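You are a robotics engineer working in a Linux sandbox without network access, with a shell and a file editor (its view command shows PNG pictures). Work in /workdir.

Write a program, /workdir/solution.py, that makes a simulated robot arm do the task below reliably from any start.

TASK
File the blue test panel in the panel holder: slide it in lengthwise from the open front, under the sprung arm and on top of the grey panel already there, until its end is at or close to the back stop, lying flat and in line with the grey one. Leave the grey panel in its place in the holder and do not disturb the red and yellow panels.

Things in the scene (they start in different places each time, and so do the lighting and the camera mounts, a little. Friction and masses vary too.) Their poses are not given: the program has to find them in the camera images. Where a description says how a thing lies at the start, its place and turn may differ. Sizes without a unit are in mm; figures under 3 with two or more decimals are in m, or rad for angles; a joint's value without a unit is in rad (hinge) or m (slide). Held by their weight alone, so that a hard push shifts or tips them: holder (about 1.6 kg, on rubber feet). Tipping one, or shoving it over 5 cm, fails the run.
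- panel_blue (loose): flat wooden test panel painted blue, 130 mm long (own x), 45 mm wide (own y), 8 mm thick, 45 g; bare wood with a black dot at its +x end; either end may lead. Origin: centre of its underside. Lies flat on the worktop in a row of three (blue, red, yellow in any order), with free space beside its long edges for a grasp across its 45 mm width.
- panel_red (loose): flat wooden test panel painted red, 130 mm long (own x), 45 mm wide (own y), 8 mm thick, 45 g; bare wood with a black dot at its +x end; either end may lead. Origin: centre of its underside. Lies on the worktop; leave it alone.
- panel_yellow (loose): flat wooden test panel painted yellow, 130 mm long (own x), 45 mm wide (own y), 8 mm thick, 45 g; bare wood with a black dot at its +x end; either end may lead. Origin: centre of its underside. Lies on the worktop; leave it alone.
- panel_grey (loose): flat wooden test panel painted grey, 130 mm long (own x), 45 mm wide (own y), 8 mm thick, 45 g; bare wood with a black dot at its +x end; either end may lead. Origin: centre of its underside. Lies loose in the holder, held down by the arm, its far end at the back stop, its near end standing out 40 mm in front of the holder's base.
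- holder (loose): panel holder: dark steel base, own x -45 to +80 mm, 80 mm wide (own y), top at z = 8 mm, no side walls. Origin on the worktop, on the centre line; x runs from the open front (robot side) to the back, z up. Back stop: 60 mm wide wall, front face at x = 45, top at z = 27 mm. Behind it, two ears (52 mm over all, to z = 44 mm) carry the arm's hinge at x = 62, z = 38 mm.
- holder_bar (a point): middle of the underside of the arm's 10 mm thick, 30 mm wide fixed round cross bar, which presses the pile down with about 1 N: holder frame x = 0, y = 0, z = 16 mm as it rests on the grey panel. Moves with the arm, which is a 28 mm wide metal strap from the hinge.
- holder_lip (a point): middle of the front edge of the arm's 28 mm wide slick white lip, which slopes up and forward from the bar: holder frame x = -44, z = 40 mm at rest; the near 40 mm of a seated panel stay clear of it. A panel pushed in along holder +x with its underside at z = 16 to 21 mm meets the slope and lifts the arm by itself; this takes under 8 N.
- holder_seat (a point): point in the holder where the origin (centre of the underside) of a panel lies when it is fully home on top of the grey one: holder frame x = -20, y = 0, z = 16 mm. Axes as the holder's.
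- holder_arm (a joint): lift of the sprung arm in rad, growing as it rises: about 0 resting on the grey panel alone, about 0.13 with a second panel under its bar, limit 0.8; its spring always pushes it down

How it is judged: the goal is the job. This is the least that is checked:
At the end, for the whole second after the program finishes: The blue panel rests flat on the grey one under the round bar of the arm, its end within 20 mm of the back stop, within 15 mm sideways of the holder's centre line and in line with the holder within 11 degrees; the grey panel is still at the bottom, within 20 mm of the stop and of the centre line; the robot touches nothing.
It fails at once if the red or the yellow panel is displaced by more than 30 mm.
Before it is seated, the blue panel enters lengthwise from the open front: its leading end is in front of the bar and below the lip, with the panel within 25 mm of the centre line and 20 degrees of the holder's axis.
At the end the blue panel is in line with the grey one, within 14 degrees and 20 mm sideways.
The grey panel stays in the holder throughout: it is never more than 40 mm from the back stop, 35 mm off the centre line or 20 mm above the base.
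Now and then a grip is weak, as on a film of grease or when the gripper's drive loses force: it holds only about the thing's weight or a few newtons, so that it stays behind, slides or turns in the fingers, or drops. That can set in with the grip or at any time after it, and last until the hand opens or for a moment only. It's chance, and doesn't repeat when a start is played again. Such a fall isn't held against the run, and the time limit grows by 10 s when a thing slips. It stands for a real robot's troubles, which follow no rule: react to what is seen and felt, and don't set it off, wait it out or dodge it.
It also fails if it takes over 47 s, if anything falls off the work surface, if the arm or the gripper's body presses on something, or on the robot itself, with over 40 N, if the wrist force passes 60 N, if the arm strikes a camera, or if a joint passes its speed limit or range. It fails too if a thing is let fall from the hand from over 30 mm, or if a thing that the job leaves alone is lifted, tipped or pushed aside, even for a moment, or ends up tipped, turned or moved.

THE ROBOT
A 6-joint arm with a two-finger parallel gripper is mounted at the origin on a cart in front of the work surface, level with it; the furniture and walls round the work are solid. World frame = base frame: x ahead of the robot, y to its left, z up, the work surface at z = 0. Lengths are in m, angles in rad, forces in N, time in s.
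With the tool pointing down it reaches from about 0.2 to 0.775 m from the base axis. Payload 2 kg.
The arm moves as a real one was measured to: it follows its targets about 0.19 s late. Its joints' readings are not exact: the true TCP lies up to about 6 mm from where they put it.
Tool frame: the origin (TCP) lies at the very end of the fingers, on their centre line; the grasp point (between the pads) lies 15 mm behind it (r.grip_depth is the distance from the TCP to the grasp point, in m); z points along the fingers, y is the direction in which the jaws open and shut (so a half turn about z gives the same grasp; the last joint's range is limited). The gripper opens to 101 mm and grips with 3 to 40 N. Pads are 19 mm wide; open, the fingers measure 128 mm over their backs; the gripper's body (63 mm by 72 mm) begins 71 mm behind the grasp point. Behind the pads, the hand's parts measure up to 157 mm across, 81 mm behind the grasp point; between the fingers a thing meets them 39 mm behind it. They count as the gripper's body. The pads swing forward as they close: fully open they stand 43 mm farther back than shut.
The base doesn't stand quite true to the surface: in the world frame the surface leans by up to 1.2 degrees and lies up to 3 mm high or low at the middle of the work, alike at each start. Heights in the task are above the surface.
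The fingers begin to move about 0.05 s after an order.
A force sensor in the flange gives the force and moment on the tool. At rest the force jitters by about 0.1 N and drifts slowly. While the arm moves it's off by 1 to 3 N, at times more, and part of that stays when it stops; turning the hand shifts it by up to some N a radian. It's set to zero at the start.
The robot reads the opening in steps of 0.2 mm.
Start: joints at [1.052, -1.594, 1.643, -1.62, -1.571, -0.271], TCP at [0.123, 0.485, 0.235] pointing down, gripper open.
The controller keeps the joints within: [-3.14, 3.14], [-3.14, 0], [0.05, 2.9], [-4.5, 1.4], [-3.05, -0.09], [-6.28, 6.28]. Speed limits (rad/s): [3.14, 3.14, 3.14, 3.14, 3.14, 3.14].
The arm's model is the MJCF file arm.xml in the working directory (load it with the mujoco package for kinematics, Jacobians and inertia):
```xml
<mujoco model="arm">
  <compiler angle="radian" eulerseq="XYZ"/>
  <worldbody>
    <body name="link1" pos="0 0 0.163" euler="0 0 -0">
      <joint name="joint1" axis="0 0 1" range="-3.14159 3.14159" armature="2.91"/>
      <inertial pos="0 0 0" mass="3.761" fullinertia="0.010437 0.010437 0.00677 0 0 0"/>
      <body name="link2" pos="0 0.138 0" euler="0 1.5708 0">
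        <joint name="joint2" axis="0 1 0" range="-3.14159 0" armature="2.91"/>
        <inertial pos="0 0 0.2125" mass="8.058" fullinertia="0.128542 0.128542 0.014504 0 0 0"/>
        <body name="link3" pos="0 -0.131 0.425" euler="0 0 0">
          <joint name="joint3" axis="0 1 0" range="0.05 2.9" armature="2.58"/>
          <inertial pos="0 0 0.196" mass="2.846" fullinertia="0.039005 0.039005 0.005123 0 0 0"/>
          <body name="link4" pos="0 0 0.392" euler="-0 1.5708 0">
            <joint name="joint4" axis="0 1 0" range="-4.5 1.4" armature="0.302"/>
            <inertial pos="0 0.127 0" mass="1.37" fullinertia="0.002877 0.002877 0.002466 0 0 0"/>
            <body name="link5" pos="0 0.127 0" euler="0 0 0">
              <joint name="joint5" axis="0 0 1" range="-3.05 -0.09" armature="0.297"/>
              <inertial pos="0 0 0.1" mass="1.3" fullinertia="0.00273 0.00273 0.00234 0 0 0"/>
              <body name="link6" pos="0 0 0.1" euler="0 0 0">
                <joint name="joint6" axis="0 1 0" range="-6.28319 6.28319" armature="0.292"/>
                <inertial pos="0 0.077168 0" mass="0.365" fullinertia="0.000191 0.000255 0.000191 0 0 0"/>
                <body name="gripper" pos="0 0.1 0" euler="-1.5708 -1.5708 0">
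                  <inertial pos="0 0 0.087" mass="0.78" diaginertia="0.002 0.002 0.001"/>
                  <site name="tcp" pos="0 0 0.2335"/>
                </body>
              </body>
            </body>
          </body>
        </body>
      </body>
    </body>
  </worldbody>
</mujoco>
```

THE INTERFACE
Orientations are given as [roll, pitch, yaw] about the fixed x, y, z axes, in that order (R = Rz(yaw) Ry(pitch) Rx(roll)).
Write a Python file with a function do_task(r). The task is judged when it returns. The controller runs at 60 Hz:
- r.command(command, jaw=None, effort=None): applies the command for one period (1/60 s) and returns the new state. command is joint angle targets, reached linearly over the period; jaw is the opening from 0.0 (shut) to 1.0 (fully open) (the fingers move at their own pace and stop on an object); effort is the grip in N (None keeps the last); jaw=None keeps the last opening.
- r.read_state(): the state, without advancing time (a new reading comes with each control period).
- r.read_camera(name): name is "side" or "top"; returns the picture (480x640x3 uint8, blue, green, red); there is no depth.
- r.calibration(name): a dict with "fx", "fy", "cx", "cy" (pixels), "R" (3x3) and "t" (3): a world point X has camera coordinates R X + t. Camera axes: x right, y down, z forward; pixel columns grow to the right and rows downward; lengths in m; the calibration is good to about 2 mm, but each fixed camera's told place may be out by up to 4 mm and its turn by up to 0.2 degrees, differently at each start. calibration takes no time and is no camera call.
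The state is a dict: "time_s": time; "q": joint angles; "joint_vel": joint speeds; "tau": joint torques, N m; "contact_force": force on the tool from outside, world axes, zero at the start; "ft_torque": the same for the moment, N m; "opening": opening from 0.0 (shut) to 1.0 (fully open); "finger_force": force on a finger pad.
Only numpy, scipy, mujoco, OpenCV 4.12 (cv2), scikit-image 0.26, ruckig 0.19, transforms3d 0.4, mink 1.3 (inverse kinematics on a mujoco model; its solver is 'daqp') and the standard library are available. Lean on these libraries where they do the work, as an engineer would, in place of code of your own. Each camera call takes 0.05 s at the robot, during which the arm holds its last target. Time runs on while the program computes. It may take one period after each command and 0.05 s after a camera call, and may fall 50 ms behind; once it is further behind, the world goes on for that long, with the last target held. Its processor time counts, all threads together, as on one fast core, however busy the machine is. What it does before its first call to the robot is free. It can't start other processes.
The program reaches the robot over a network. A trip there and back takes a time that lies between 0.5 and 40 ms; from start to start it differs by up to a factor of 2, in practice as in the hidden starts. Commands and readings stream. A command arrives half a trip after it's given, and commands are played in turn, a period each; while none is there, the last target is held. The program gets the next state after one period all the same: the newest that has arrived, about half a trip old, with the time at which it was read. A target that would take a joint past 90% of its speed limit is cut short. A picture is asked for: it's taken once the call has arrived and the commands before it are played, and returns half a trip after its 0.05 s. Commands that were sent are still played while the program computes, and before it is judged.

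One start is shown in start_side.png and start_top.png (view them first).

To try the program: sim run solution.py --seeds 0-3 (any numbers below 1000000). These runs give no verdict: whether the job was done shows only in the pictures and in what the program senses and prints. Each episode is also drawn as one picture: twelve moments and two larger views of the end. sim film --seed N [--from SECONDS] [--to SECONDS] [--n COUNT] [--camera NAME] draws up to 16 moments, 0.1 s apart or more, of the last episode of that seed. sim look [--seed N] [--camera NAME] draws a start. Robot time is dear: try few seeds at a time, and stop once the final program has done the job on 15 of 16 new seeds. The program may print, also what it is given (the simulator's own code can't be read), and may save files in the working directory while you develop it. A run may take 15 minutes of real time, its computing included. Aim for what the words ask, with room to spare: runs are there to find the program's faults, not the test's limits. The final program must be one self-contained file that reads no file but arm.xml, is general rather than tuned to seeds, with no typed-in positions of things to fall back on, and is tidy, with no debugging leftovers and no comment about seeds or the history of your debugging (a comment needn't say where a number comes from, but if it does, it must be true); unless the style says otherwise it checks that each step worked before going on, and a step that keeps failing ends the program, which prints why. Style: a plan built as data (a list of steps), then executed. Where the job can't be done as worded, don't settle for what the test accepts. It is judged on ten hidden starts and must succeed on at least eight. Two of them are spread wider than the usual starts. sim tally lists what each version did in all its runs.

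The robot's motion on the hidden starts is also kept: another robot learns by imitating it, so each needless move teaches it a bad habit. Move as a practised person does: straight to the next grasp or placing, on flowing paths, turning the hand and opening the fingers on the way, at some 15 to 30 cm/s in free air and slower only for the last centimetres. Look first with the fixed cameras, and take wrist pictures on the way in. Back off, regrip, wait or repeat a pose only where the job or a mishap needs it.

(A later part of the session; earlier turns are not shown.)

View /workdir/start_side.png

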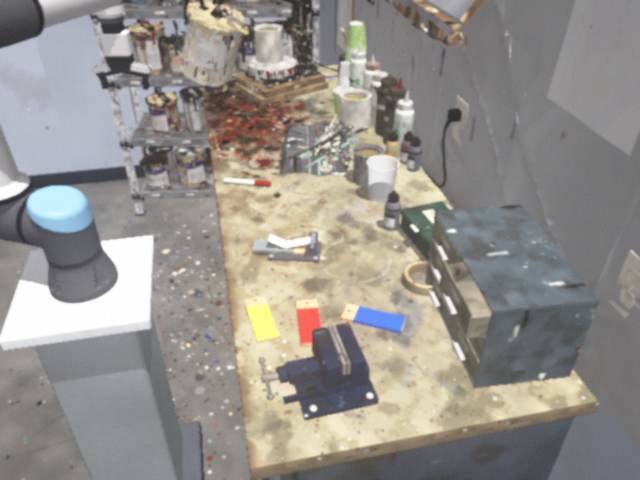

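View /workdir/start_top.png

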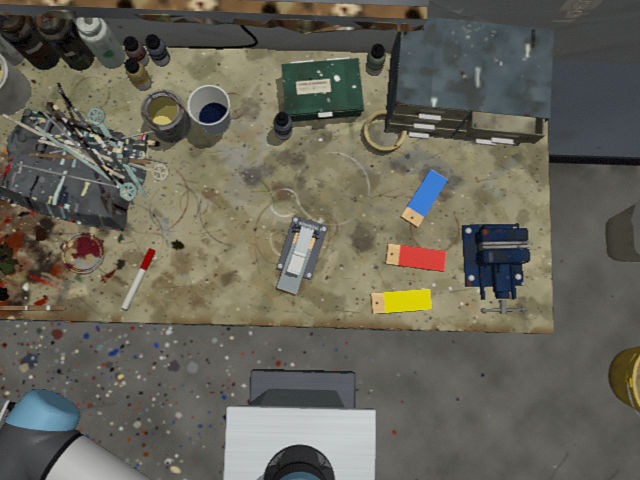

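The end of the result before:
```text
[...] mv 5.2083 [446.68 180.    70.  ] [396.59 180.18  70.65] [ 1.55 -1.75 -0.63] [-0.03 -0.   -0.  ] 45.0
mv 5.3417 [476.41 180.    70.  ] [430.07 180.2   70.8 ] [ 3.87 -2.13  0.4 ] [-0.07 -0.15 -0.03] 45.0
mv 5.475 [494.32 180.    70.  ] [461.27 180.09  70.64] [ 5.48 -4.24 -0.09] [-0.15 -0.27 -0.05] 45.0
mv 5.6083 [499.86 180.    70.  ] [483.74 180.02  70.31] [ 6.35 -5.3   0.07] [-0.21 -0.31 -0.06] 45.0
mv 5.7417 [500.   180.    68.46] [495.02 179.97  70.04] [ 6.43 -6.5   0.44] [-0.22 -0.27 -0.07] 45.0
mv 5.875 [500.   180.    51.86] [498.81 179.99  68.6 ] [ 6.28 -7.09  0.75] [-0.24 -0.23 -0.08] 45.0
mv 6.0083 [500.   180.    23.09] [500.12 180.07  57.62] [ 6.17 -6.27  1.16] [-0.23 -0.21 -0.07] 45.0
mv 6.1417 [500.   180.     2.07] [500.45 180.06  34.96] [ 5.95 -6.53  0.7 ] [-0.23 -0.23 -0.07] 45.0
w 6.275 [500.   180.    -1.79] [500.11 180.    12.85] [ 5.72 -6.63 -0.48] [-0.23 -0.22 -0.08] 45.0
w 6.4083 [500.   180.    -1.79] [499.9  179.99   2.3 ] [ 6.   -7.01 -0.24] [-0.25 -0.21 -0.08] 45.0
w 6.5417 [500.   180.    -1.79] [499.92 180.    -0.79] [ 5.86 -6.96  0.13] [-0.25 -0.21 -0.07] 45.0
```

```bash
cd /workdir; cat > solution.py <<'E'
"""File the blue test panel in the panel holder, on top of the grey one.

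The top camera finds the holder and the panels. The blue panel is gripped across its middle, so
that its weight does not turn it in the fingers, and the side camera checks it in the hand before
it is slid in, the fingers passing either side of the holder's arm.

A pose is [x, y, z, roll, pitch, yaw] (m, rad) in the surface frame: the base frame levelled to
the worktop. The hand's pose is that of the point midway between the fingertips when they hold a
panel, with z up and y along the jaws. The job itself is the list PLAN at the end of the file.
"""
from collections import Counter, namedtuple

import cv2
import mink
import mujoco
import numpy as np
from ruckig import InputParameter, Ruckig, Trajectory
from scipy.optimize import least_squares
from skimage.measure import find_contours
from transforms3d.affines import compose
from transforms3d.euler import euler2mat, mat2euler

cv2.setNumThreads(1)
MM = 1e-3
PERIOD = 1 / 60
X, Y, Z, ROLL, PITCH, YAW = range(6)

# Robot calibration, measured by touching the worktop with the fingertips.
SURFACE_POSE = [0, 0, 5.0 * MM, 0, 0.0084, 0]  # the worktop as the joint readings place it
TIP_SETBACK = 6.25 * MM  # the fingertips are this far behind the TCP when 45 mm apart

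FULL_OPENING = 101 * MM
READY_OPENING = 72 * MM
GRIP_FORCE = 30.0
TIP_HEIGHT = 1.5 * MM  # fingertips above the underside of the gripped panel

PANEL_LENGTH, PANEL_WIDTH, PANEL_THICKNESS = 130 * MM, 45 * MM, 8 * MM
PAINT_END = 38 * MM  # the panel is bare wood from here to its +x end
DOT_X = 52 * MM

# Holder frame.
STOP_X, LIP_X, SEAT_Z = 45 * MM, -44 * MM, 16 * MM
STAND_OFF_X, STAND_OFF_Z = -80 * MM, 40 * MM  # the panel's leading end while it is checked
SLIDE_Z = 18.5 * MM
END_GAP = 1.5 * MM  # aimed for at the back stop, so that the holder is not shoved
CARRY_Z = 62 * MM  # clears the holder

FAST, NEAR, SLIDE, CREEP = 0.30, 0.15, 0.08, 0.03  # m/s
BUMP_FORCE = 14.0
MAX_FAILURES = 3  # per step


class Mishap(Exception):
    """A step did not work. `kind` selects the entry of RECOVERY to go on with."""

    def __init__(self, kind, reason):
        super().__init__(reason)
        self.kind = kind


# ---------------------------------------------------------------- geometry

def matrix(pose):
    return compose(pose[:3], euler2mat(*pose[3:]), np.ones(3))


def pose_of(transform):
    return np.r_[transform[:3, 3], mat2euler(transform[:3, :3])]


def shift(x=0.0, y=0.0, z=0.0, roll=0.0, pitch=0.0, yaw=0.0):
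    return np.array([x, y, z, roll, pitch, yaw], float)


def chain(base, local):
    """The pose that is `local` in the frame of `base`."""
    return pose_of(matrix(base) @ matrix(local))


def relative(base, pose):
    """`pose` in the frame of `base`."""
    return pose_of(np.linalg.inv(matrix(base)) @ matrix(pose))


def place(pose, points):
    return points @ euler2mat(*pose[3:]).T + pose[:3]


def wrap(angle):
    return (angle + np.pi) % (2 * np.pi) - np.pi


def facing(pose, yaw):
    """`pose`, or its half turn about its own z, whichever points nearer to `yaw`."""
    return pose if np.cos(pose[YAW] - yaw) >= 0 else chain(pose, shift(yaw=np.pi))


def lattice(xs, ys, zs):
    return np.stack(np.meshgrid(xs, ys, zs, indexing="ij"), -1).reshape(-1, 3)


def distance_to_rectangle(pose, half_size, points):
    """Horizontal distance from the nearest of `points` to a rectangle centred on `pose`."""
    local = (points - pose[:3]) @ euler2mat(0, 0, pose[YAW])
    return np.linalg.norm(np.maximum(np.abs(local[:, :2]) - half_size, 0), axis=1).min()


SURFACE = matrix(SURFACE_POSE)
HAND_TO_TCP = matrix(shift(z=-TIP_SETBACK, roll=np.pi))
PAINT_BOX = lattice([-PANEL_LENGTH / 2, PAINT_END], [-PANEL_WIDTH / 2, PANEL_WIDTH / 2],
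                    [0, PANEL_THICKNESS])
PANEL_AREA = lattice(np.linspace(-0.5, 0.5, 27) * PANEL_LENGTH,
                     np.linspace(-0.5, 0.5, 10) * PANEL_WIDTH, [0])
HOLDER_AREA = MM * np.r_[lattice(np.arange(-45, 81, 5), np.arange(-40, 41, 5), [0]),
                         lattice(np.arange(-85, -45, 5), np.linspace(-22.5, 22.5, 10), [0])]


# ---------------------------------------------------------------- vision

class Camera:
    """A fixed camera and its latest picture, working in the surface frame."""

    def __init__(self, robot, name):
        self.robot, self.name = robot, name
        told = robot.calibration(name)
        self.focal = np.array([told["fx"], told["fy"]])
        self.centre = np.array([told["cx"], told["cy"]])
        self.rotation = told["R"] @ SURFACE[:3, :3]
        self.translation = told["R"] @ SURFACE[:3, 3] + told["t"]
        self.image = None

    def snap(self):
        self.image = self.robot.read_camera(self.name).astype(np.float32)

    def project(self, points):
        seen = points @ self.rotation.T + self.translation
        return self.focal * seen[..., :2] / seen[..., 2:] + self.centre

    def unproject(self, pixels, height):
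        rays = np.c_[(pixels - self.centre) / self.focal, np.ones(len(pixels))] @ self.rotation
        eye = -self.translation @ self.rotation
        return eye + rays * (height - eye[Z]) / rays[:, 2:]

    def colours(self, points):
        """Colours of the picture at a list or a grid of points."""
        pixels = self.project(points).astype(np.float32)
        grid = pixels if pixels.ndim == 3 else pixels[None]
        return cv2.remap(self.image, grid, None, cv2.INTER_LINEAR).reshape(points.shape)

    def window(self, points, margin):
        """Corners (column, row) of the part of the picture that shows `points`."""
        pixels = self.project(points)
        limit = self.image.shape[1::-1]
        return (np.clip(pixels.min(0) - margin, 0, limit).astype(int),
                np.clip(pixels.max(0) + margin, 0, limit).astype(int))


MAP_STEP = 3 * MM
MAP_POINTS = np.stack(np.meshgrid(np.arange(0.2, 0.86, MAP_STEP), np.arange(-0.6, 0.6, MAP_STEP),
                                  [PANEL_THICKNESS], indexing="ij"), -1)[:, :, 0]


def holder_parts():
    """The holder with the grey panel, as (corner points, brightness) in drawing order."""
    def block(xs, half_width, zs, brightness):
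        ys = [-half_width, half_width]
        return [(lattice(xs, ys, zs), brightness), (lattice(xs, ys, zs[1:]), brightness)]

    def ramp(start, end):
        return np.array([[x, y, z] for x, z in (start, end) for y in (-14, 14)]), 1.4

    turn = np.linspace(0, 2 * np.pi, 12, endpoint=False)
    screw = np.c_[4.5 * np.cos(turn), 4.5 * np.sin(turn), np.zeros(12)]
    parts = block([-45, 80], 40, [0, 8], 0.6)
    parts += [(screw + [x, y, 9], 1.3) for x in (-37, 72) for y in (-33, 33)]
    parts += block([-85, 18], 22.5, [8, 16], 1.05) + block([18, 45], 22.5, [8, 16], 1.05)
    parts += block([45, 51], 30, [8, 27], 0.5) + block([54, 70], 26, [8, 44], 0.7)
    parts += [ramp((58, 39), (0, 23)), ramp((0, 20), (-44, 41))]
    return [(points * MM, brightness) for points, brightness in parts]


HOLDER_PARTS = holder_parts()


def draw_parts(outlines, size, scale=4):
    """Share of each pixel that each part covers, later ones hiding earlier ones; 0 is worktop."""
    labels = np.zeros((size[1] * scale, size[0] * scale), np.uint8)
    for label, outline in enumerate(outlines, 1):
        corners = np.round(((outline + 0.5) * scale - 0.5) * 16).astype(np.int32)
        cv2.fillConvexPoly(labels, cv2.convexHull(corners), label, shift=4)
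    return np.dstack([cv2.resize((labels == label).astype(np.float32), tuple(size),
                                 interpolation=cv2.INTER_AREA)
                      for label in range(len(outlines) + 1)])


def holder_templates(size=67):
    """(yaw, picture from above): brightness, and the warm tint that only the worktop has."""
    looks = np.float32([(1, 0.6)] + [(brightness, 0) for _, brightness in HOLDER_PARTS])
    templates = []
    for yaw in np.radians(np.arange(-72, 73, 8)):
        outlines = [place(shift(yaw=yaw), points)[:, 1::-1] / MAP_STEP + size // 2
                    for points, _ in HOLDER_PARTS]
        templates.append((yaw, draw_parts(outlines, (size, size)) @ looks))
    return templates


HOLDER_TEMPLATES = holder_templates()


def spot_holder(top):
    """Rough pose of the holder, by template matching over the arm's reach."""
    blue, green, red = cv2.split(top.colours(MAP_POINTS))
    brightness = (blue + green + red) / 3
    tint = ((red + green) / 2 - blue) / (brightness + 20)
    features = np.dstack([brightness / np.median(brightness), 2 * np.clip(tint, 0, 0.3)])
    matches = []
    for yaw, template in HOLDER_TEMPLATES:
        scores = cv2.matchTemplate(features, template, cv2.TM_CCOEFF_NORMED)
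        _, score, _, (column, row) = cv2.minMaxLoc(scores)
        x, y, _ = MAP_POINTS[row + len(template) // 2, column + len(template) // 2]
        matches.append((score, x, y, yaw))
    _, x, y, yaw = max(matches)
    return shift(x, y, yaw=yaw)


def fit_holder(camera, pose, free):
    """Refine the `free` parts of the holder's pose, taking each part to be of one unknown colour.

    Returns the pose and the share of the picture's variance that the model explains.
    """
    for _ in range(2):
        corners = [place(pose, points) for points, _ in HOLDER_PARTS]
        low, high = camera.window(np.vstack(corners), 6)
        cover = draw_parts([camera.project(points) - low for points in corners], high - low)
        cover = cv2.GaussianBlur(cover, (0, 0), 0.7)
        rows, columns = np.nonzero(cv2.dilate(np.uint8(cover[..., 0] < 0.5), np.ones((7, 7))))
        cover = cover[rows, columns].astype(float)
        unmix = np.linalg.solve(cover.T @ cover + 1e-6 * np.eye(cover.shape[1]), cover.T)
        points = camera.unproject(np.c_[columns, rows] + low, SEAT_Z)
        points = (points - pose[:3]) @ euler2mat(*pose[3:])

        def misfit(candidate):
            colours = camera.colours(place(candidate, points))
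            return (colours - cover @ (unmix @ colours)).ravel()

        nudges = np.diag([MM, MM, MM, 0.02, 0.02, 0.02])[free]
        for _ in range(6):
            slopes = np.array([misfit(pose + nudge) - misfit(pose - nudge) for nudge in nudges]) / 2
            pose = pose - np.linalg.solve(slopes @ slopes.T, slopes @ misfit(pose)) @ nudges
    return pose, 1 - misfit(pose).var() / camera.colours(place(pose, points)).var(0).mean()


def paint_strength(image, colour):
    """How strongly each pixel shows a panel's paint; the paint's edge is at 1."""
    blue, green, red = cv2.split(image)
    if colour == "blue":
        return (blue - red) / 55
    if colour == "red":
        return (red - green) / 80
    return (np.minimum(red, green) - blue) / 115


def spot_panel(top, colour):
    """Rough pose of the middle of a panel's paint, up to a half turn; None if it is not seen."""
    mask = np.uint8(paint_strength(top.colours(MAP_POINTS), colour) > 1.2)
    mask = cv2.morphologyEx(mask, cv2.MORPH_CLOSE, np.ones((3, 3)))
    paint_size = np.ptp(PAINT_BOX, axis=0)[:2]
    best, best_error = None, 40 * MM
    for contour in cv2.findContours(mask, cv2.RETR_EXTERNAL, cv2.CHAIN_APPROX_NONE)[0]:
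        corners = cv2.boxPoints(cv2.minAreaRect(contour))[:, ::-1] * MAP_STEP
        along, across = sorted(np.diff(corners[:3], axis=0), key=np.linalg.norm, reverse=True)
        error = np.abs(np.linalg.norm([along, across], axis=1) + MAP_STEP - paint_size).sum()
        if error < best_error:
            x, y = corners.mean(0) + MAP_POINTS[0, 0, :2]
            best, best_error = shift(x, y, yaw=np.arctan2(along[1], along[0])), error
    return best


def bare_end_score(top, pose):
    """How much the +x end of a panel at `pose` looks like bare wood with a black dot."""
    def colour(xs, ys):
        return top.colours(place(pose, lattice(xs, ys, [PANEL_THICKNESS]))).mean(0)

    xs, ys = np.linspace(43, 61, 6) * MM, np.linspace(-17, 17, 8) * MM
    wood = colour(xs, [-17 * MM, -11 * MM, 11 * MM, 17 * MM])
    around = [colour(xs, [-28 * MM]), colour(xs, [28 * MM]), colour([71 * MM], ys)]
    dot = min(colour([DOT_X + offset], [0]).mean() for offset in (-2 * MM, 0, 2 * MM))
    return wood.mean() - dot + np.median(wood[2] - np.array(around)[:, 2])


def find_panel(top, colour):
    """Pose of a panel, taken to lie flat on the worktop."""
    paint = spot_panel(top, colour)
    if paint is None:
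        raise Mishap("unseen", f"the {colour} panel is not in sight")
    to_origin = shift(x=-PAINT_BOX[:, X].mean())
    ways = [chain(chain(paint, shift(yaw=turn)), to_origin) for turn in (0, np.pi)]
    ways = [fit_panel([top], way, [X, Y, YAW], colour)[0] for way in ways]
    return max(ways, key=lambda way: bare_end_score(top, way))


def paint_outline(camera, poses, colour):
    """Subpixel outline of the paint seen around the panel poses `poses`."""
    low, high = camera.window(np.vstack([place(pose, PAINT_BOX) for pose in poses]), 8)
    strength = paint_strength(camera.image[low[1]:high[1], low[0]:high[0]], colour)
    contours = [c[:, ::-1] + low for c in find_contours(strength, 1.0) if len(c) > 12]
    if not contours:
        raise Mishap("lost", f"the {camera.name} camera does not see the {colour} panel")
    return np.vstack(contours)


def outline_misfit(camera, outline, pose):
    """Pixels by which the outline lies outside the paint's silhouette.

    Large values are damped, most of all on the inside, where other things hide the panel.
    """
    corners = camera.project(place(pose, PAINT_BOX))
    hull = corners[cv2.convexHull(corners.astype(np.float32), returnPoints=False)[:, 0]]
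    edges = np.roll(hull, -1, axis=0) - hull
    normals = edges[:, ::-1] * [1, -1] / np.linalg.norm(edges, axis=1, keepdims=True)
    outside = (outline @ normals.T - np.sum(normals * hull, axis=1)).max(1)
    scale = np.where(outside > 0, 1.5, 0.5)
    return np.sign(outside) * scale * np.sqrt(np.log1p((outside / scale) ** 2))


def fit_panel(cameras, pose, free, colour="blue", starts=(shift(),)):
    """Fit a panel to its painted outline by changing the `free` parts of `pose`, in its own frame.

    Begins at the best of the offsets `starts`. Returns the pose and the share of outline that fits.
    """
    guesses = [chain(pose, start) for start in starts]
    outlines = [paint_outline(camera, guesses, colour) for camera in cameras]
    units = np.diag([MM, MM, MM, 0.02, 0.02, 0.02])[free]

    def misfit(candidate):
        return np.concatenate([outline_misfit(camera, outline, candidate)
                               for camera, outline in zip(cameras, outlines)])

    guess = min(guesses, key=lambda candidate: np.sum(misfit(candidate) ** 2))
    change = least_squares(lambda p: np.r_[misfit(chain(guess, p @ units)), 0.05 * p],
                           np.zeros(len(free)), method="lm", xtol=1e-3, ftol=1e-4).x
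    pose = chain(guess, change @ units)
    return pose, np.mean(np.abs(misfit(pose)) < 0.55)
E
cat > t1.py <<'E'
from solution import *
import pickle,glob,time
np.set_printoptions(precision=1,suppress=True,linewidth=160)
class R:
    def __init__(s,d): s.d=d
    def calibration(s,n): return s.d[n+'_cal']
    def read_camera(s,n): return s.d[n][0]
def pp(p): return np.r_[p[:3]*1e3,np.degrees(p[3:])]
def over(cam,polys,c,h=(45,45),k=4):
    c=cam.project(c).astype(int); lo=c-h
    im=cv2.resize(cam.image[lo[1]:lo[1]+2*h[1],lo[0]:lo[0]+2*h[0]].astype(np.uint8),None,fx=k,fy=k,interpolation=cv2.INTER_CUBIC)
    for p in polys: cv2.polylines(im,[cv2.convexHull(np.int32(((cam.project(p)-lo+.5)*k-.5)*16))],True,(0,255,0),1,cv2.LINE_AA,4)
    return im
if __name__=='__main__':
  rows=[]
  for f in sorted(glob.glob('data/g*.pkl')):
    r=R(pickle.load(open(f,'rb'))); top,side=Camera(r,'top'),Camera(r,'side'); top.snap(); side.snap()
    t=time.process_time(); h0=spot_holder(top); t1=time.process_time(); h,q=fit_holder(top,h0,[X,Y,YAW]); hs,qs=fit_holder(side,h,[X,Y]); t2=time.process_time()
    P={c:find_panel(top,c) for c in ('blue','red','yellow')}; t3=time.process_time()
    print(pp(h0),pp(h),round(q,2),pp(hs-h)[:2],round(qs,2),'t',round(t1-t,2),round(t2-t1,2),round(t3-t2,2))
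    for c,p in P.items():
        ps,q=fit_panel([side],p,[X,Y],c); o=chain(chain(p,shift(x=-.027)),shift(yaw=np.pi))
        print('    ',c,pp(p),round(fit_panel([top],p,[X,Y],c)[1],2),pp(ps-p)[:2],round(q,2),round(bare_end_score(top,p)),round(bare_end_score(top,o)))
        if c=='blue': bs=ps
    b=P['blue']; full=lattice([-.065,.065],[-.0225,.0225],[0,.008])
    rows.append(np.hstack([over(top,[place(h,p) for p,_ in HOLDER_PARTS],h[:3]),over(side,[place(hs,p) for p,_ in HOLDER_PARTS],h[:3]),over(top,[place(b,PAINT_BOX),place(b,full)],b[:3]),over(side,[place(bs,PAINT_BOX),place(bs,full)],b[:3])]))
  cv2.imwrite('pics/o.png',np.vstack(rows[:4]))
E
python t1.py
```

View /workdir/pics/o.png

```text
[617.  30.   0.   0.   0.   0.] [616.2  29.1   0.    0.    0.    2.9] 0.87 [ 1.2 -4.6] 0.78 t 0.18 0.14 0.19
     blue [ 463.4 -130.5    0.     0.    -0.    -1.9] 1.0 [-0.   1.6] 0.51 184 4
     red [ 666.1 -201.3    0.     0.    -0.    93.4] 1.0 [ 0.7 -2.3] 0.83 158 1
     yellow [ 585.1 -177.7    0.     0.    -0.    93.3] 0.99 [ 3.3 -7.9] 0.51 171 12
[497. 186.   0.   0.   0.  16.] [497.5 184.5   0.    0.    0.   15.3] 0.86 [  4.1 -13.5] 0.79 t 0.24 0.15 0.19
     blue [ 484.3 -205.9    0.     0.    -0.  -113.1] 0.97 [ 8.1 -1.2] 0.84 171 11
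     red [ 654.3 -238.7    0.     0.    -0.    83.1] 1.0 [ 5.5 -3.6] 0.77 177 -6
     yellow [ 580.3 -209.     0.     0.    -0.    83.1] 1.0 [7.3 0. ] 0.7 184 -5
[584.  60.   0.   0.   0. -16.] [581.8  59.8   0.    0.    0.  -16.9] 0.87 [-4.9 -3.5] 0.79 t 0.26 0.15 0.16
     blue [ 620.1 -281.1    0.     0.    -0.   153.4] 0.84 [-3.2 -0. ] 0.98 165 -7
     red [ 542.4 -107.5    0.     0.    -0.    81.8] 1.0 [-4.1  4.5] 0.78 165 -6
Traceback (most recent call last):
  File "/workdir/t1.py", line 22, in <module>
    ps,q=fit_panel([side],p,[X,Y],c); o=chain(chain(p,shift(x=-.027)),shift(yaw=np.pi))
         ~~~~~~~~~^^^^^^^^^^^^^^^^^^
  File "/workdir/solution.py", line 332, in fit_panel
    outlines = [paint_outline(camera, guesses, colour) for camera in cameras]
                ~~~~~~~~~~~~~^^^^^^^^^^^^^^^^^^^^^^^^^
  File "/workdir/solution.py", line 308, in paint_outline
    raise Mishap("lost", f"the {camera.name} camera does not see the {colour} panel")
solution.Mishap: the side camera does not see the yellow panel
```

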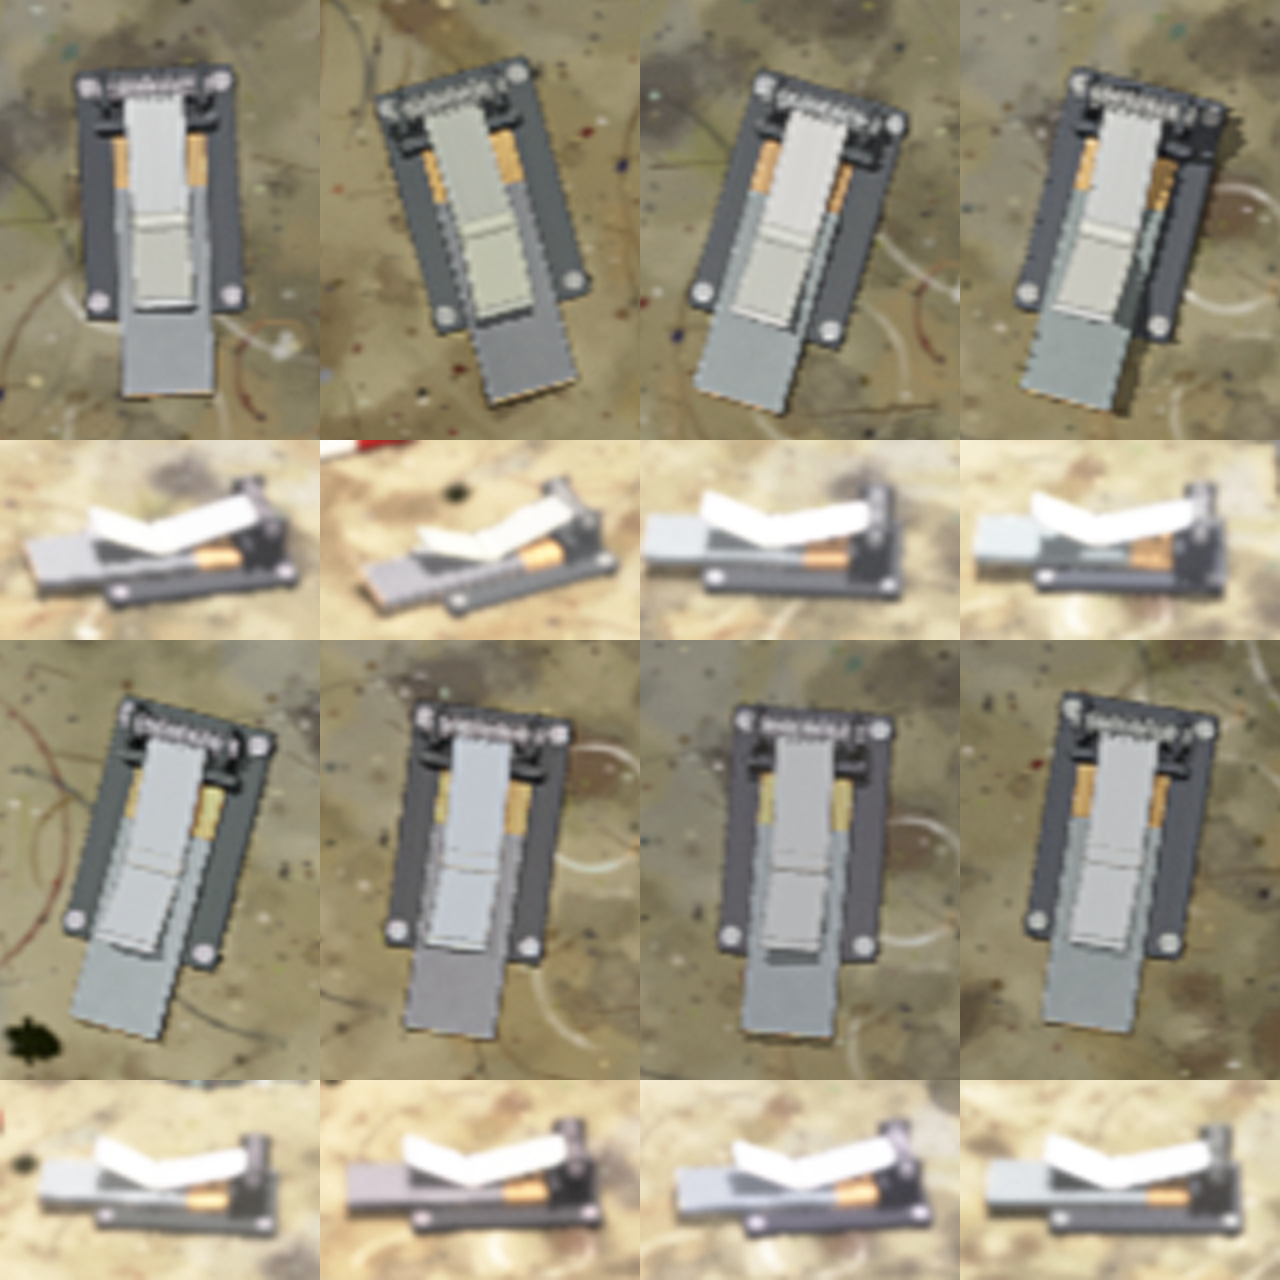

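```bash
cd /workdir; python - <<'E'
s=open('t1.py').read()
s=s.replace("ps,q=fit_panel([side],p,[X,Y],c);","ps,q=fit_panel([side],p,[X,Y],c) if c!='yellow' else (p,0);")
s=s.replace("round(bare_end_score(top,o)))","round(bare_end_score(top,o)),[cam.colours(place(p,np.array([[-.01,0,.008],[.045,.012,.008],[0,.04,0]]))).astype(int).tolist() for cam in (top,side)])")
open('t1.py','w').write(s)
E
python t1.py
```

View /workdir/pics/o.png

```text
[617.  30.   0.   0.   0.   0.] [616.2  29.1   0.    0.    0.    2.9] 0.87 [ 1.2 -4.6] 0.78 t 0.19 0.13 0.22
     blue [ 463.4 -130.5    0.     0.    -0.    -1.9] 1.0 [-0.   1.6] 0.51 184 4 [[[200, 134, 78], [123, 173, 204], [100, 128, 137]], [[245, 139, 74], [209, 247, 255], [168, 203, 219]]]
     red [ 666.1 -201.3    0.     0.    -0.    93.4] 1.0 [ 0.7 -2.3] 0.83 158 1 [[[37, 44, 200], [122, 172, 202], [110, 136, 145]], [[78, 82, 254], [207, 247, 255], [178, 213, 226]]]
     yellow [ 585.1 -177.7    0.     0.    -0.    93.3] 0.99 [0. 0.] 0 171 12 [[[40, 201, 226], [125, 174, 203], [98, 123, 130]], [[133, 253, 255], [208, 247, 255], [152, 183, 199]]]
[497. 186.   0.   0.   0.  16.] [497.5 184.5   0.    0.    0.   15.3] 0.86 [  4.1 -13.5] 0.79 t 0.23 0.15 0.19
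     blue [ 484.3 -205.9    0.     0.    -0.  -113.1] 0.97 [ 8.1 -1.2] 0.84 171 11 [[[189, 114, 47], [115, 178, 212], [73, 101, 110]], [[249, 153, 79], [235, 212, 225], [130, 163, 181]]]
     red [ 654.3 -238.7    0.     0.    -0.    83.1] 1.0 [ 5.5 -3.6] 0.77 177 -6 [[[19, 35, 206], [117, 180, 214], [87, 119, 131]], [[82, 89, 255], [197, 248, 255], [162, 200, 219]]]
     yellow [ 580.3 -209.     0.     0.    -0.    83.1] 1.0 [0. 0.] 0 184 -5 [[[0, 208, 216], [116, 178, 214], [86, 115, 124]], [[147, 255, 255], [196, 247, 255], [150, 188, 209]]]
[584.  60.   0.   0.   0. -16.] [581.8  59.8   0.    0.    0.  -16.9] 0.87 [-4.9 -3.5] 0.79 t 0.27 0.14 0.16
     blue [ 620.1 -281.1    0.     0.    -0.   153.4] 0.84 [-3.2 -0. ] 0.98 165 -7 [[[183, 101, 35], [113, 160, 196], [99, 125, 132]], [[251, 150, 78], [206, 238, 253], [160, 191, 206]]]
     red [ 542.4 -107.5    0.     0.    -0.    81.8] 1.0 [-4.1  4.5] 0.78 165 -6 [[[29, 40, 203], [120, 164, 200], [91, 113, 122]], [[83, 86, 254], [197, 240, 254], [155, 182, 196]]]
     yellow [ 450.  -136.5    0.     0.    -0.    83.3] 1.0 [0. 0.] 0 156 2 [[[0, 203, 223], [117, 165, 200], [122, 153, 161]], [[149, 255, 255], [198, 241, 254], [212, 239, 246]]]
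[605. 114.   0.   0.   0. -16.] [602.7 112.8   0.    0.    0.  -14.2] 0.81 [-3.1  1.4] 0.76 t 0.26 0.14 0.17
     blue [460.4 -89.8   0.    0.   -0.  156.4] 1.0 [-0.5  3.6] 0.8 188 -9 [[[191, 110, 48], [122, 181, 215], [86, 110, 133]], [[255, 196, 126], [234, 252, 254], [197, 230, 242]]]
     red [ 646.2 -149.4    0.     0.    -0.    98.6] 1.0 [-1.5  2.7] 0.81 200 -3 [[[9, 24, 192], [125, 182, 216], [102, 133, 141]], [[105, 110, 255], [200, 241, 255], [177, 215, 226]]]
     yellow [ 387.7 -219.5    0.     0.    -0.    85.6] 0.99 [0. 0.] 0 181 3 [[[0, 196, 221], [121, 180, 215], [119, 153, 163]], [[179, 255, 255], [223, 254, 255], [216, 242, 248]]]
[578. 219.   0.   0.   0. -16.] [576.4 219.2   0.    0.    0.  -14.5] 0.88 [ 1.9 -5.8] 0.83 t 0.28 0.16 0.24
     blue [557.6 -66.3   0.    0.   -0.  130.1] 1.0 [1.  1.2] 0.7 151 -3 [[[205, 129, 55], [135, 191, 198], [102, 132, 140]], [[251, 159, 101], [210, 249, 255], [167, 201, 219]]]
     red [ 435.4 -192.6    0.     0.    -0.    78.3] 0.87 [4.5 0.8] 0.83 130 14 [[[48, 56, 198], [134, 190, 196], [107, 145, 154]], [[92, 101, 255], [204, 247, 255], [182, 224, 239]]]
     yellow [ 656.5 -191.1    0.     0.    -0.    90. ] 0.99 [0. 0.] 0 161 -14 [[[0, 201, 196], [132, 188, 196], [116, 147, 154]], [[139, 254, 255], [206, 247, 255], [159, 202, 223]]]
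[566. 111.   0.   0.   0.  -8.] [563.3 111.1   0.    0.    0.   -7.6] 0.88 [-0.4  0.6] 0.81 t 0.23 0.15 0.24
     blue [ 397.3 -225.1    0.     0.    -0.    13.2] 1.0 [0.4 0.1] 0.49 114 63 [[[206, 128, 64], [127, 185, 194], [109, 148, 162]], [[251, 149, 78], [204, 248, 255], [178, 225, 241]]]
     red [ 555.1 -167.4    0.     0.    -0.   111. ] 0.92 [-1.1  5.4] 0.86 140 -1 [[[46, 57, 196], [129, 186, 194], [115, 148, 160]], [[79, 83, 254], [199, 247, 254], [174, 215, 233]]]
     yellow [ 651.9 -144.3    0.     0.    -0.   101.6] 0.78 [0. 0.] 0 142 -6 [[[31, 199, 193], [125, 182, 193], [88, 122, 134]], [[134, 254, 255], [202, 249, 255], [149, 191, 217]]]
Traceback (most recent call last):
  File "/workdir/t1.py", line 19, in <module>
    P={c:find_panel(top,c) for c in ('blue','red','yellow')}; t3=time.process_time()
         ~~~~~~~~~~^^^^^^^
  File "/workdir/solution.py", line 295, in find_panel
    raise Mishap("unseen", f"the {colour} panel is not in sight")
solution.Mishap: the yellow panel is not in sight
```

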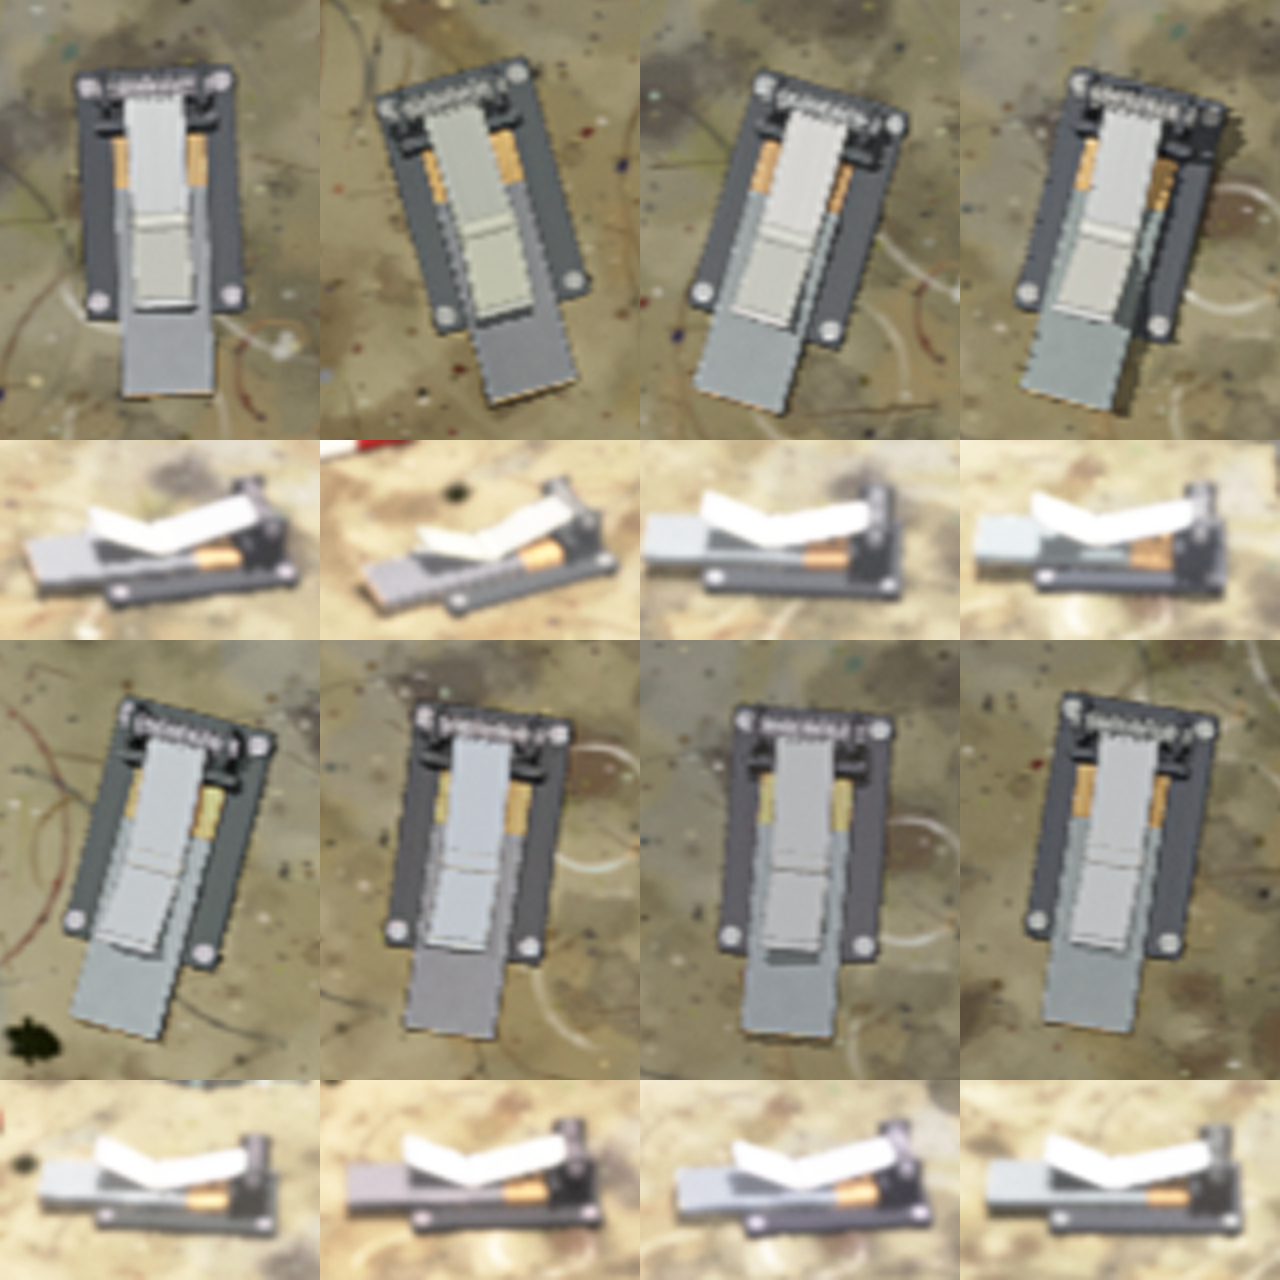

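```bash
cd /workdir; python - <<'E'
s=open('solution.py').read()
a=s.index('def paint_strength'); b=s.index('def outline_misfit')
s=s[:a]+'''def paint_mask(image, colour):
    """Pixels that show a panel's paint, whatever the brightness of the light."""
    blue, green, red = cv2.split(image)
    strong, weak, ratio = {"blue": (blue, red, 1.45), "red": (red, green, 1.9),
                           "yellow": (np.minimum(red, green), blue, 2.0)}[colour]
    return (strong > ratio * weak) & (strong > weak + 45)


def spot_paint(top, colour):
    """Rough pose of the middle of a panel's paint, up to a half turn; None if it is not seen."""
    mask = np.uint8(paint_mask(top.colours(MAP_POINTS), colour))
    mask = cv2.morphologyEx(mask, cv2.MORPH_CLOSE, np.ones((3, 3)))
    paint_size = np.ptp(PAINT_BOX, axis=0)[:2]
    best, best_error = None, 40 * MM
    for contour in cv2.findContours(mask, cv2.RETR_EXTERNAL, cv2.CHAIN_APPROX_NONE)[0]:
        corners = cv2.boxPoints(cv2.minAreaRect(contour))[:, ::-1] * MAP_STEP
        along, across = sorted(np.diff(corners[:3], axis=0), key=np.linalg.norm, reverse=True)
        error = np.abs(np.linalg.norm([along, across], axis=1) + MAP_STEP - paint_size).sum()
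        if error < best_error:
            x, y = corners.mean(0) + MAP_POINTS[0, 0, :2]
            best, best_error = shift(x, y, yaw=np.arctan2(along[1], along[0])), error
    return best


def panel_poses(paint):
    """The two poses of a panel that has the middle of its paint at `paint`."""
    to_origin = shift(x=-PAINT_BOX[:, X].mean())
    return [chain(chain(paint, shift(yaw=turn)), to_origin) for turn in (0, np.pi)]


def bare_end_score(top, pose):
    """How much the +x end of a panel at `pose` looks like bare wood with a black dot."""
    def colour(xs, ys):
        return top.colours(place(pose, lattice(xs, ys, [PANEL_THICKNESS]))).mean(0)

    xs, ys = np.linspace(43, 61, 6) * MM, np.linspace(-17, 17, 8) * MM
    wood = colour(xs, [-17 * MM, -11 * MM, 11 * MM, 17 * MM])
    around = [colour(xs, [-28 * MM]), colour(xs, [28 * MM]), colour([71 * MM], ys)]
    dot = min(colour([DOT_X + offset], [0]).mean() for offset in (-2 * MM, 0, 2 * MM))
    return wood.mean() - dot + np.median(wood[2] - np.array(around)[:, 2])


def find_blue(top):
    """Pose of the blue panel, taken to lie flat on the worktop."""
    paint = spot_paint(top, "blue")
    if paint is None:
        raise Mishap("lost", "the blue panel is not in sight")
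    poses = [fit_blue([top], pose, [X, Y, YAW])[0] for pose in panel_poses(paint)]
    return max(poses, key=lambda pose: bare_end_score(top, pose))


def blue_outline(camera, poses):
    """Subpixel outline of the blue paint seen around the panel poses `poses`."""
    low, high = camera.window(np.vstack([place(pose, PAINT_BOX) for pose in poses]), 8)
    image = camera.image[low[1]:high[1], low[0]:high[0]]
    paint = paint_mask(image, "blue")
    if paint.sum() < 25:
        raise Mishap("lost", f"the {camera.name} camera does not see the blue panel")
    blueness = image[..., 0] - image[..., 2]
    contours = find_contours(blueness, 0.35 * np.median(blueness[paint]))
    shortest = min(12, max(map(len, contours)))
    return np.vstack([contour[:, ::-1] + low for contour in contours if len(contour) >= shortest])


'''+s[b:]
s=s.replace('def fit_panel(cameras, pose, free, colour="blue", starts','def fit_blue(cameras, pose, free, starts').replace('paint_outline(camera, guesses, colour)','blue_outline(camera, guesses)').replace('Fit a panel to its painted outline by changing the `free` parts of `pose`, in its own frame.','Fit the blue panel to its outline by changing the `free` parts of `pose`, in its own frame.')
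open('solution.py','w').write(s)
s=open('t1.py').read()
s=s.replace("P={c:find_panel(top,c) for c in ('blue','red','yellow')};","P={'blue':find_blue(top)}; print([pp(spot_paint(top,c)) for c in ('red','yellow')]);").replace("fit_panel","fit_blue").replace("[X,Y],c)","[X,Y])")
open('t1.py','w').write(s)
E
python t1.py | cut -c1-170
```

View /workdir/pics/o.png

```text
[array([ 666. , -214.5,    0. ,    0. ,    0. ,   92.9]), array([ 585.1, -191.2,    0. ,    0. ,    0. ,   93.7])]
[617.  30.   0.   0.   0.   0.] [616.2  29.1   0.    0.    0.    2.9] 0.87 [ 1.2 -4.6] 0.78 t 0.17 0.14 0.11
     blue [ 463.3 -130.5    0.     0.    -0.    -1.9] 1.0 [-0.1  1.8] 0.52 183 5 [[[200, 134, 78], [123, 173, 204], [100, 128, 137]], [[245, 139, 74], [209, 247, 255], [1
[array([ 651.5, -251.6,    0. ,    0. ,    0. ,   82.9]), array([ 577.8, -222.2,    0. ,    0. ,    0. ,   82.9])]
[497. 186.   0.   0.   0.  16.] [497.5 184.5   0.    0.    0.   15.3] 0.86 [  4.1 -13.5] 0.79 t 0.33 0.13 0.08
     blue [ 484.4 -205.8    0.     0.    -0.  -113.1] 0.99 [ 8.1 -1.2] 0.83 167 11 [[[188, 114, 47], [115, 178, 212], [73, 101, 110]], [[249, 153, 79], [235, 210, 223], [
[array([ 539.7, -120.7,    0. ,    0. ,    0. ,   81.9]), array([ 448.2, -149.9,    0. ,    0. ,    0. ,   83.2])]
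[584.  60.   0.   0.   0. -16.] [581.8  59.8   0.    0.    0.  -16.9] 0.87 [-4.9 -3.5] 0.79 t 0.37 0.15 0.1
     blue [ 620.2 -281.1    0.     0.    -0.   153.4] 0.85 [-3.  -0.1] 0.94 166 -7 [[[183, 101, 35], [113, 160, 196], [99, 125, 132]], [[251, 150, 78], [207, 238, 253], [
[array([ 647.1, -162.8,    0. ,    0. ,    0. ,   98.7]), array([ 386.7, -232.9,    0. ,    0. ,    0. ,   85.4])]
[605. 114.   0.   0.   0. -16.] [602.7 112.8   0.    0.    0.  -14.2] 0.81 [-3.1  1.4] 0.76 t 0.35 0.14 0.1
     blue [460.4 -89.9   0.    0.   -0.  156.4] 1.0 [-1.2  3.7] 0.93 186 -9 [[[191, 110, 48], [122, 181, 215], [87, 111, 134]], [[255, 196, 126], [234, 252, 254], [197, 2
[array([ 432.3, -206. ,    0. ,    0. ,    0. ,   78.2]), array([ 654.5, -204. ,    0. ,    0. ,    0. ,   90. ])]
[578. 219.   0.   0.   0. -16.] [576.4 219.2   0.    0.    0.  -14.5] 0.88 [ 1.9 -5.8] 0.83 t 0.36 0.14 0.11
     blue [557.6 -66.3   0.    0.   -0.  130.1] 1.0 [0.9 1. ] 0.78 151 -3 [[[205, 129, 55], [135, 191, 198], [102, 132, 140]], [[251, 159, 101], [210, 249, 255], [167, 20
[array([ 559.3, -179.7,    0. ,    0. ,    0. ,  110.3]), array([ 654. , -158.2,    0. ,    0. ,    0. ,  101.7])]
[566. 111.   0.   0.   0.  -8.] [563.3 111.1   0.    0.    0.   -7.6] 0.88 [-0.4  0.6] 0.81 t 0.34 0.14 0.11
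     blue [ 397.3 -225.2    0.     0.    -0.    13.2] 1.0 [ 0.6 -0.1] 0.49 114 63 [[[205, 128, 64], [127, 185, 194], [109, 148, 162]], [[251, 149, 78], [204, 248, 255], [
[array([ 616.9, -206.1,    0. ,    0. ,    0. ,   81.9]), array([ 359., -186.,    0.,    0.,    0.,   90.])]
[605. 105.   0.   0.   0.  -8.] [601.9 103.1   0.    0.    0.   -4.2] 0.87 [2.7 1.1] 0.82 t 0.34 0.15 0.1
     blue [ 479.9 -178.7    0.     0.    -0.  -128. ] 1.0 [2.  4.7] 0.83 124 -25 [[[186, 116, 71], [129, 177, 183], [100, 124, 131]], [[251, 140, 73], [225, 252, 255], [1
[array([ 621.4, -194. ,    0. ,    0. ,    0. ,   72.6]), array([ 660.1, -362.1,    0. ,    0. ,    0. ,  100.3])]
[503.  93.   0.   0.   0.  -8.] [501.9  93.7   0.    0.    0.   -9.7] 0.9 [-6.3 -4.1] 0.79 t 0.36 0.16 0.1
     blue [ 431.  -200.6    0.     0.    -0.    -4.6] 1.0 [-4.7  2.4] 0.62 154 6 [[[191, 109, 44], [107, 161, 191], [110, 142, 149]], [[254, 156, 82], [198, 245, 255], [1
```

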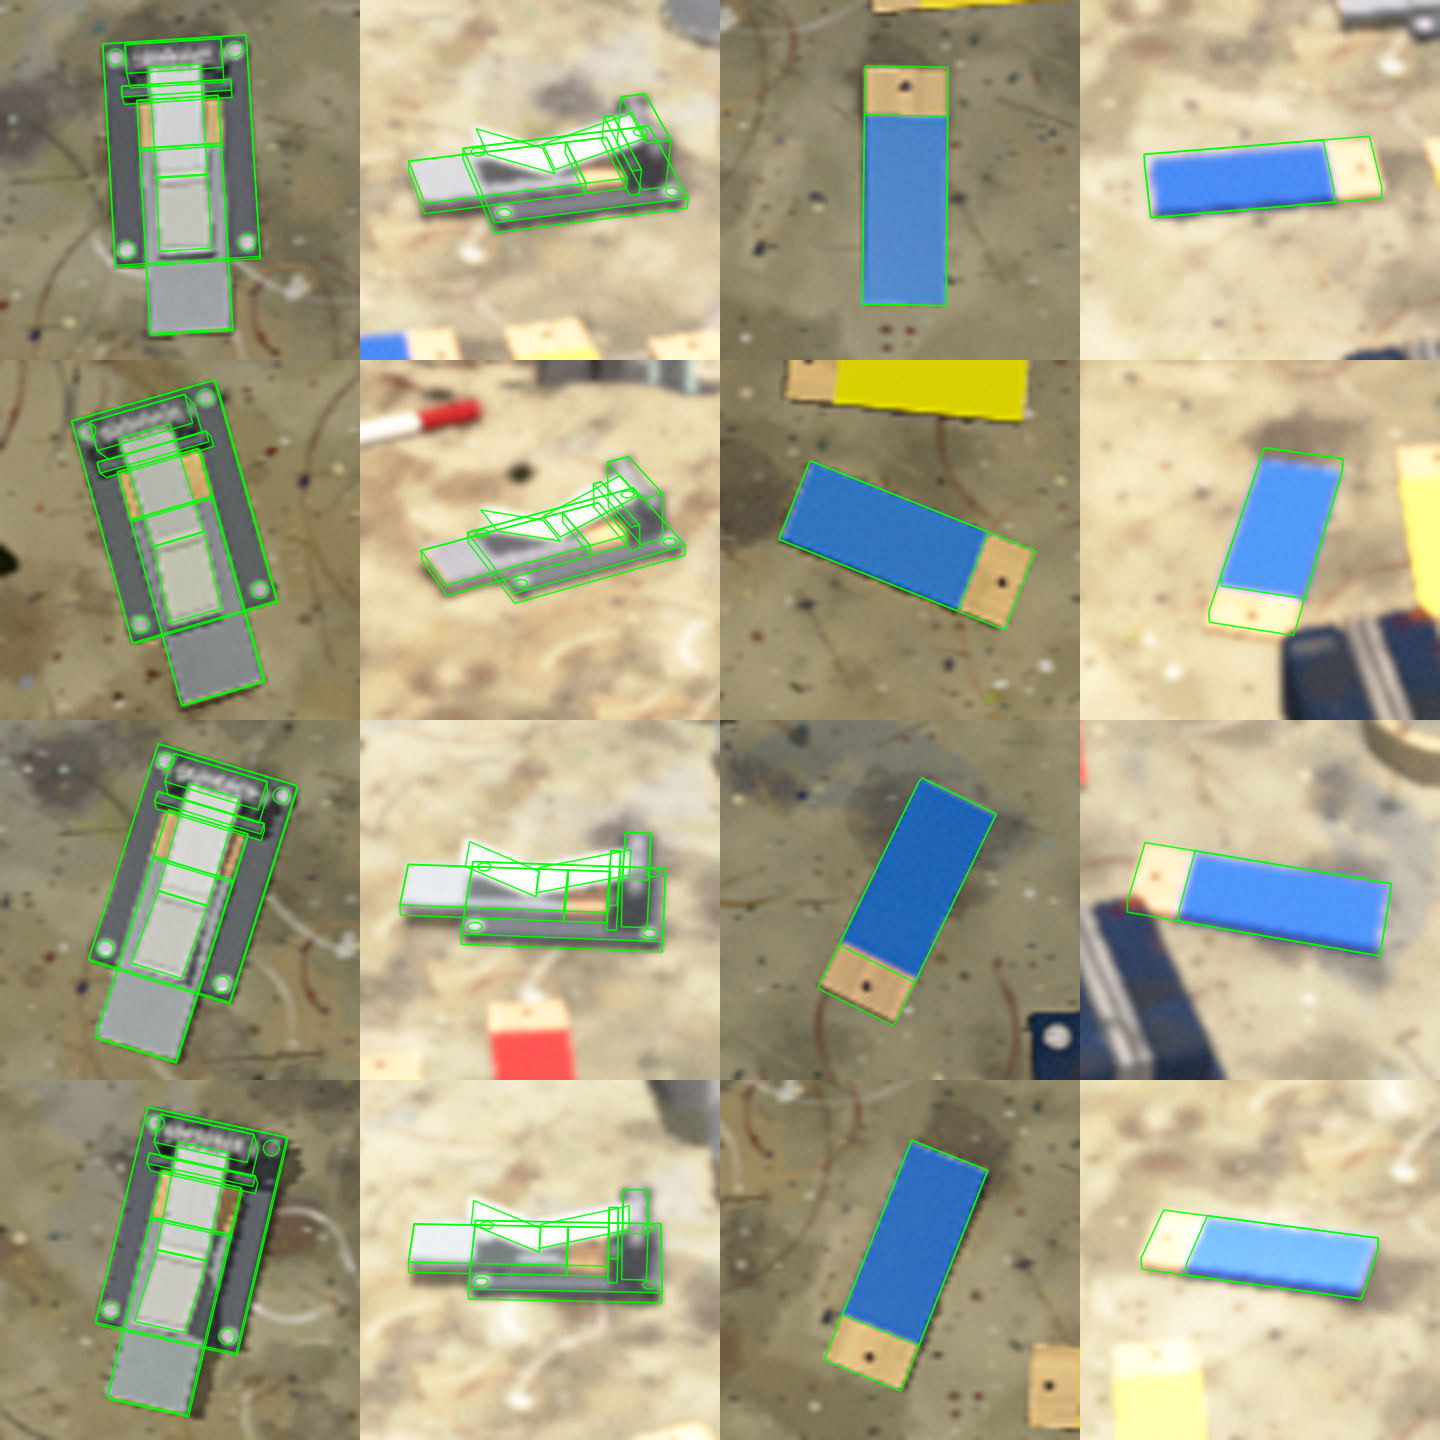

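```bash
cd /workdir; cat > t2.py <<'E'
from t1 import *
import solution as S
for f in sorted(glob.glob('data/g*.pkl')):
    r=R(pickle.load(open(f,'rb'))); top,side=Camera(r,'top'),Camera(r,'side'); top.snap(); side.snap()
    b=find_blue(top); out=[]
    for cam in (top,side):
      for g in (1,2.2):
        lo,hi=cam.window(place(b,PAINT_BOX),8); im=cam.image[lo[1]:hi[1],lo[0]:hi[0]]; m=paint_mask(im,'blue')
        bl=im[...,0]**g-im[...,2]**g
        o=max(find_contours(bl,(.35 if g==1 else .3)*np.median(bl[m])),key=len)[:,::-1]+lo
        def res(p):
            box=lattice([-.065,.038],[-.0225,.0225],[p[2]*1e-3,.008]); c=cam.project(place(b+shift(p[0]*1e-3,p[1]*1e-3),box))
            h=c[cv2.convexHull(c.astype('f'),returnPoints=False)[:,0]]; e=np.roll(h,-1,0)-h; n=e[:,::-1]*[1,-1]/np.linalg.norm(e,axis=1,keepdims=True)
            return np.r_[(o@n.T-(n*h).sum(1)).max(1)-p[3],.02*(p[2]-4)]
        s=least_squares(res,[0,0,4,0],loss='soft_l1',f_scale=.3); out.append(np.r_[s.x[:3],s.x[3]*10,res(s.x).std()*10])
    print(*out)
E
python t2.py
```

```text
[  0.4  -0.8 -24.5  -3.3   1.2] [  0.3  -0.8 -23.8  -2.6   1.3] [ 1.5 -0.  -0.4 -8.3  1.2] [ 1.3 -0.1  1.2 -5.4  1.2]
[  0.5  -0.6 -12.1  -4.1   1.2] [ 0.4 -0.4 -6.6 -2.4  1.1] [ 5.7 -9.   8.   0.6  2.4] [ 5.7 -8.7  8.   2.4  2.5]
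[0.3 0.2 8.  1.1 2.9] [0.5 0.1 8.  2.  2.5] [-3.2  0.5 -1.2 -5.3  1.7] [-3.3  0.3  0.6 -2.7  1.4]
[-0.3  0.1  8.   0.9  2. ] [-0.2  0.2  8.   1.6  1.8] [-1.5  5.3 -2.6 -7.   1.4] [-1.5  5.3 -1.4 -5.   1.3]
[-0.5  0.1  8.   0.5  1.8] [-0.4  0.2  8.   1.   1.5] [  3.4   2.4  -7.2 -16.1   2.5] [  3.6   2.3  -6.5 -14.6   2.2]
[ 0.  -0.1 -1.1 -2.2  1. ] [-0.  -0.2  0.1 -1.3  1. ] [-0.8  1.2  0.4 -7.2  1. ] [-0.9  0.9  1.9 -4.2  1. ]
[ 0.  -0.  -0.1 -0.3  0.8] [-0.1  0.   2.5  0.5  0.7] [3.9 3.7 8.  2.8 3.1] [3.6 3.7 8.  4.3 2.8]
[ 0.1 -0.3 -4.6 -2.2  1.1] [ 0.  -0.4 -3.7 -1.4  1.2] [-4.9 -0.1  2.1 -2.9  1.4] [-4.9 -0.1  3.3 -0.3  1.5]
```

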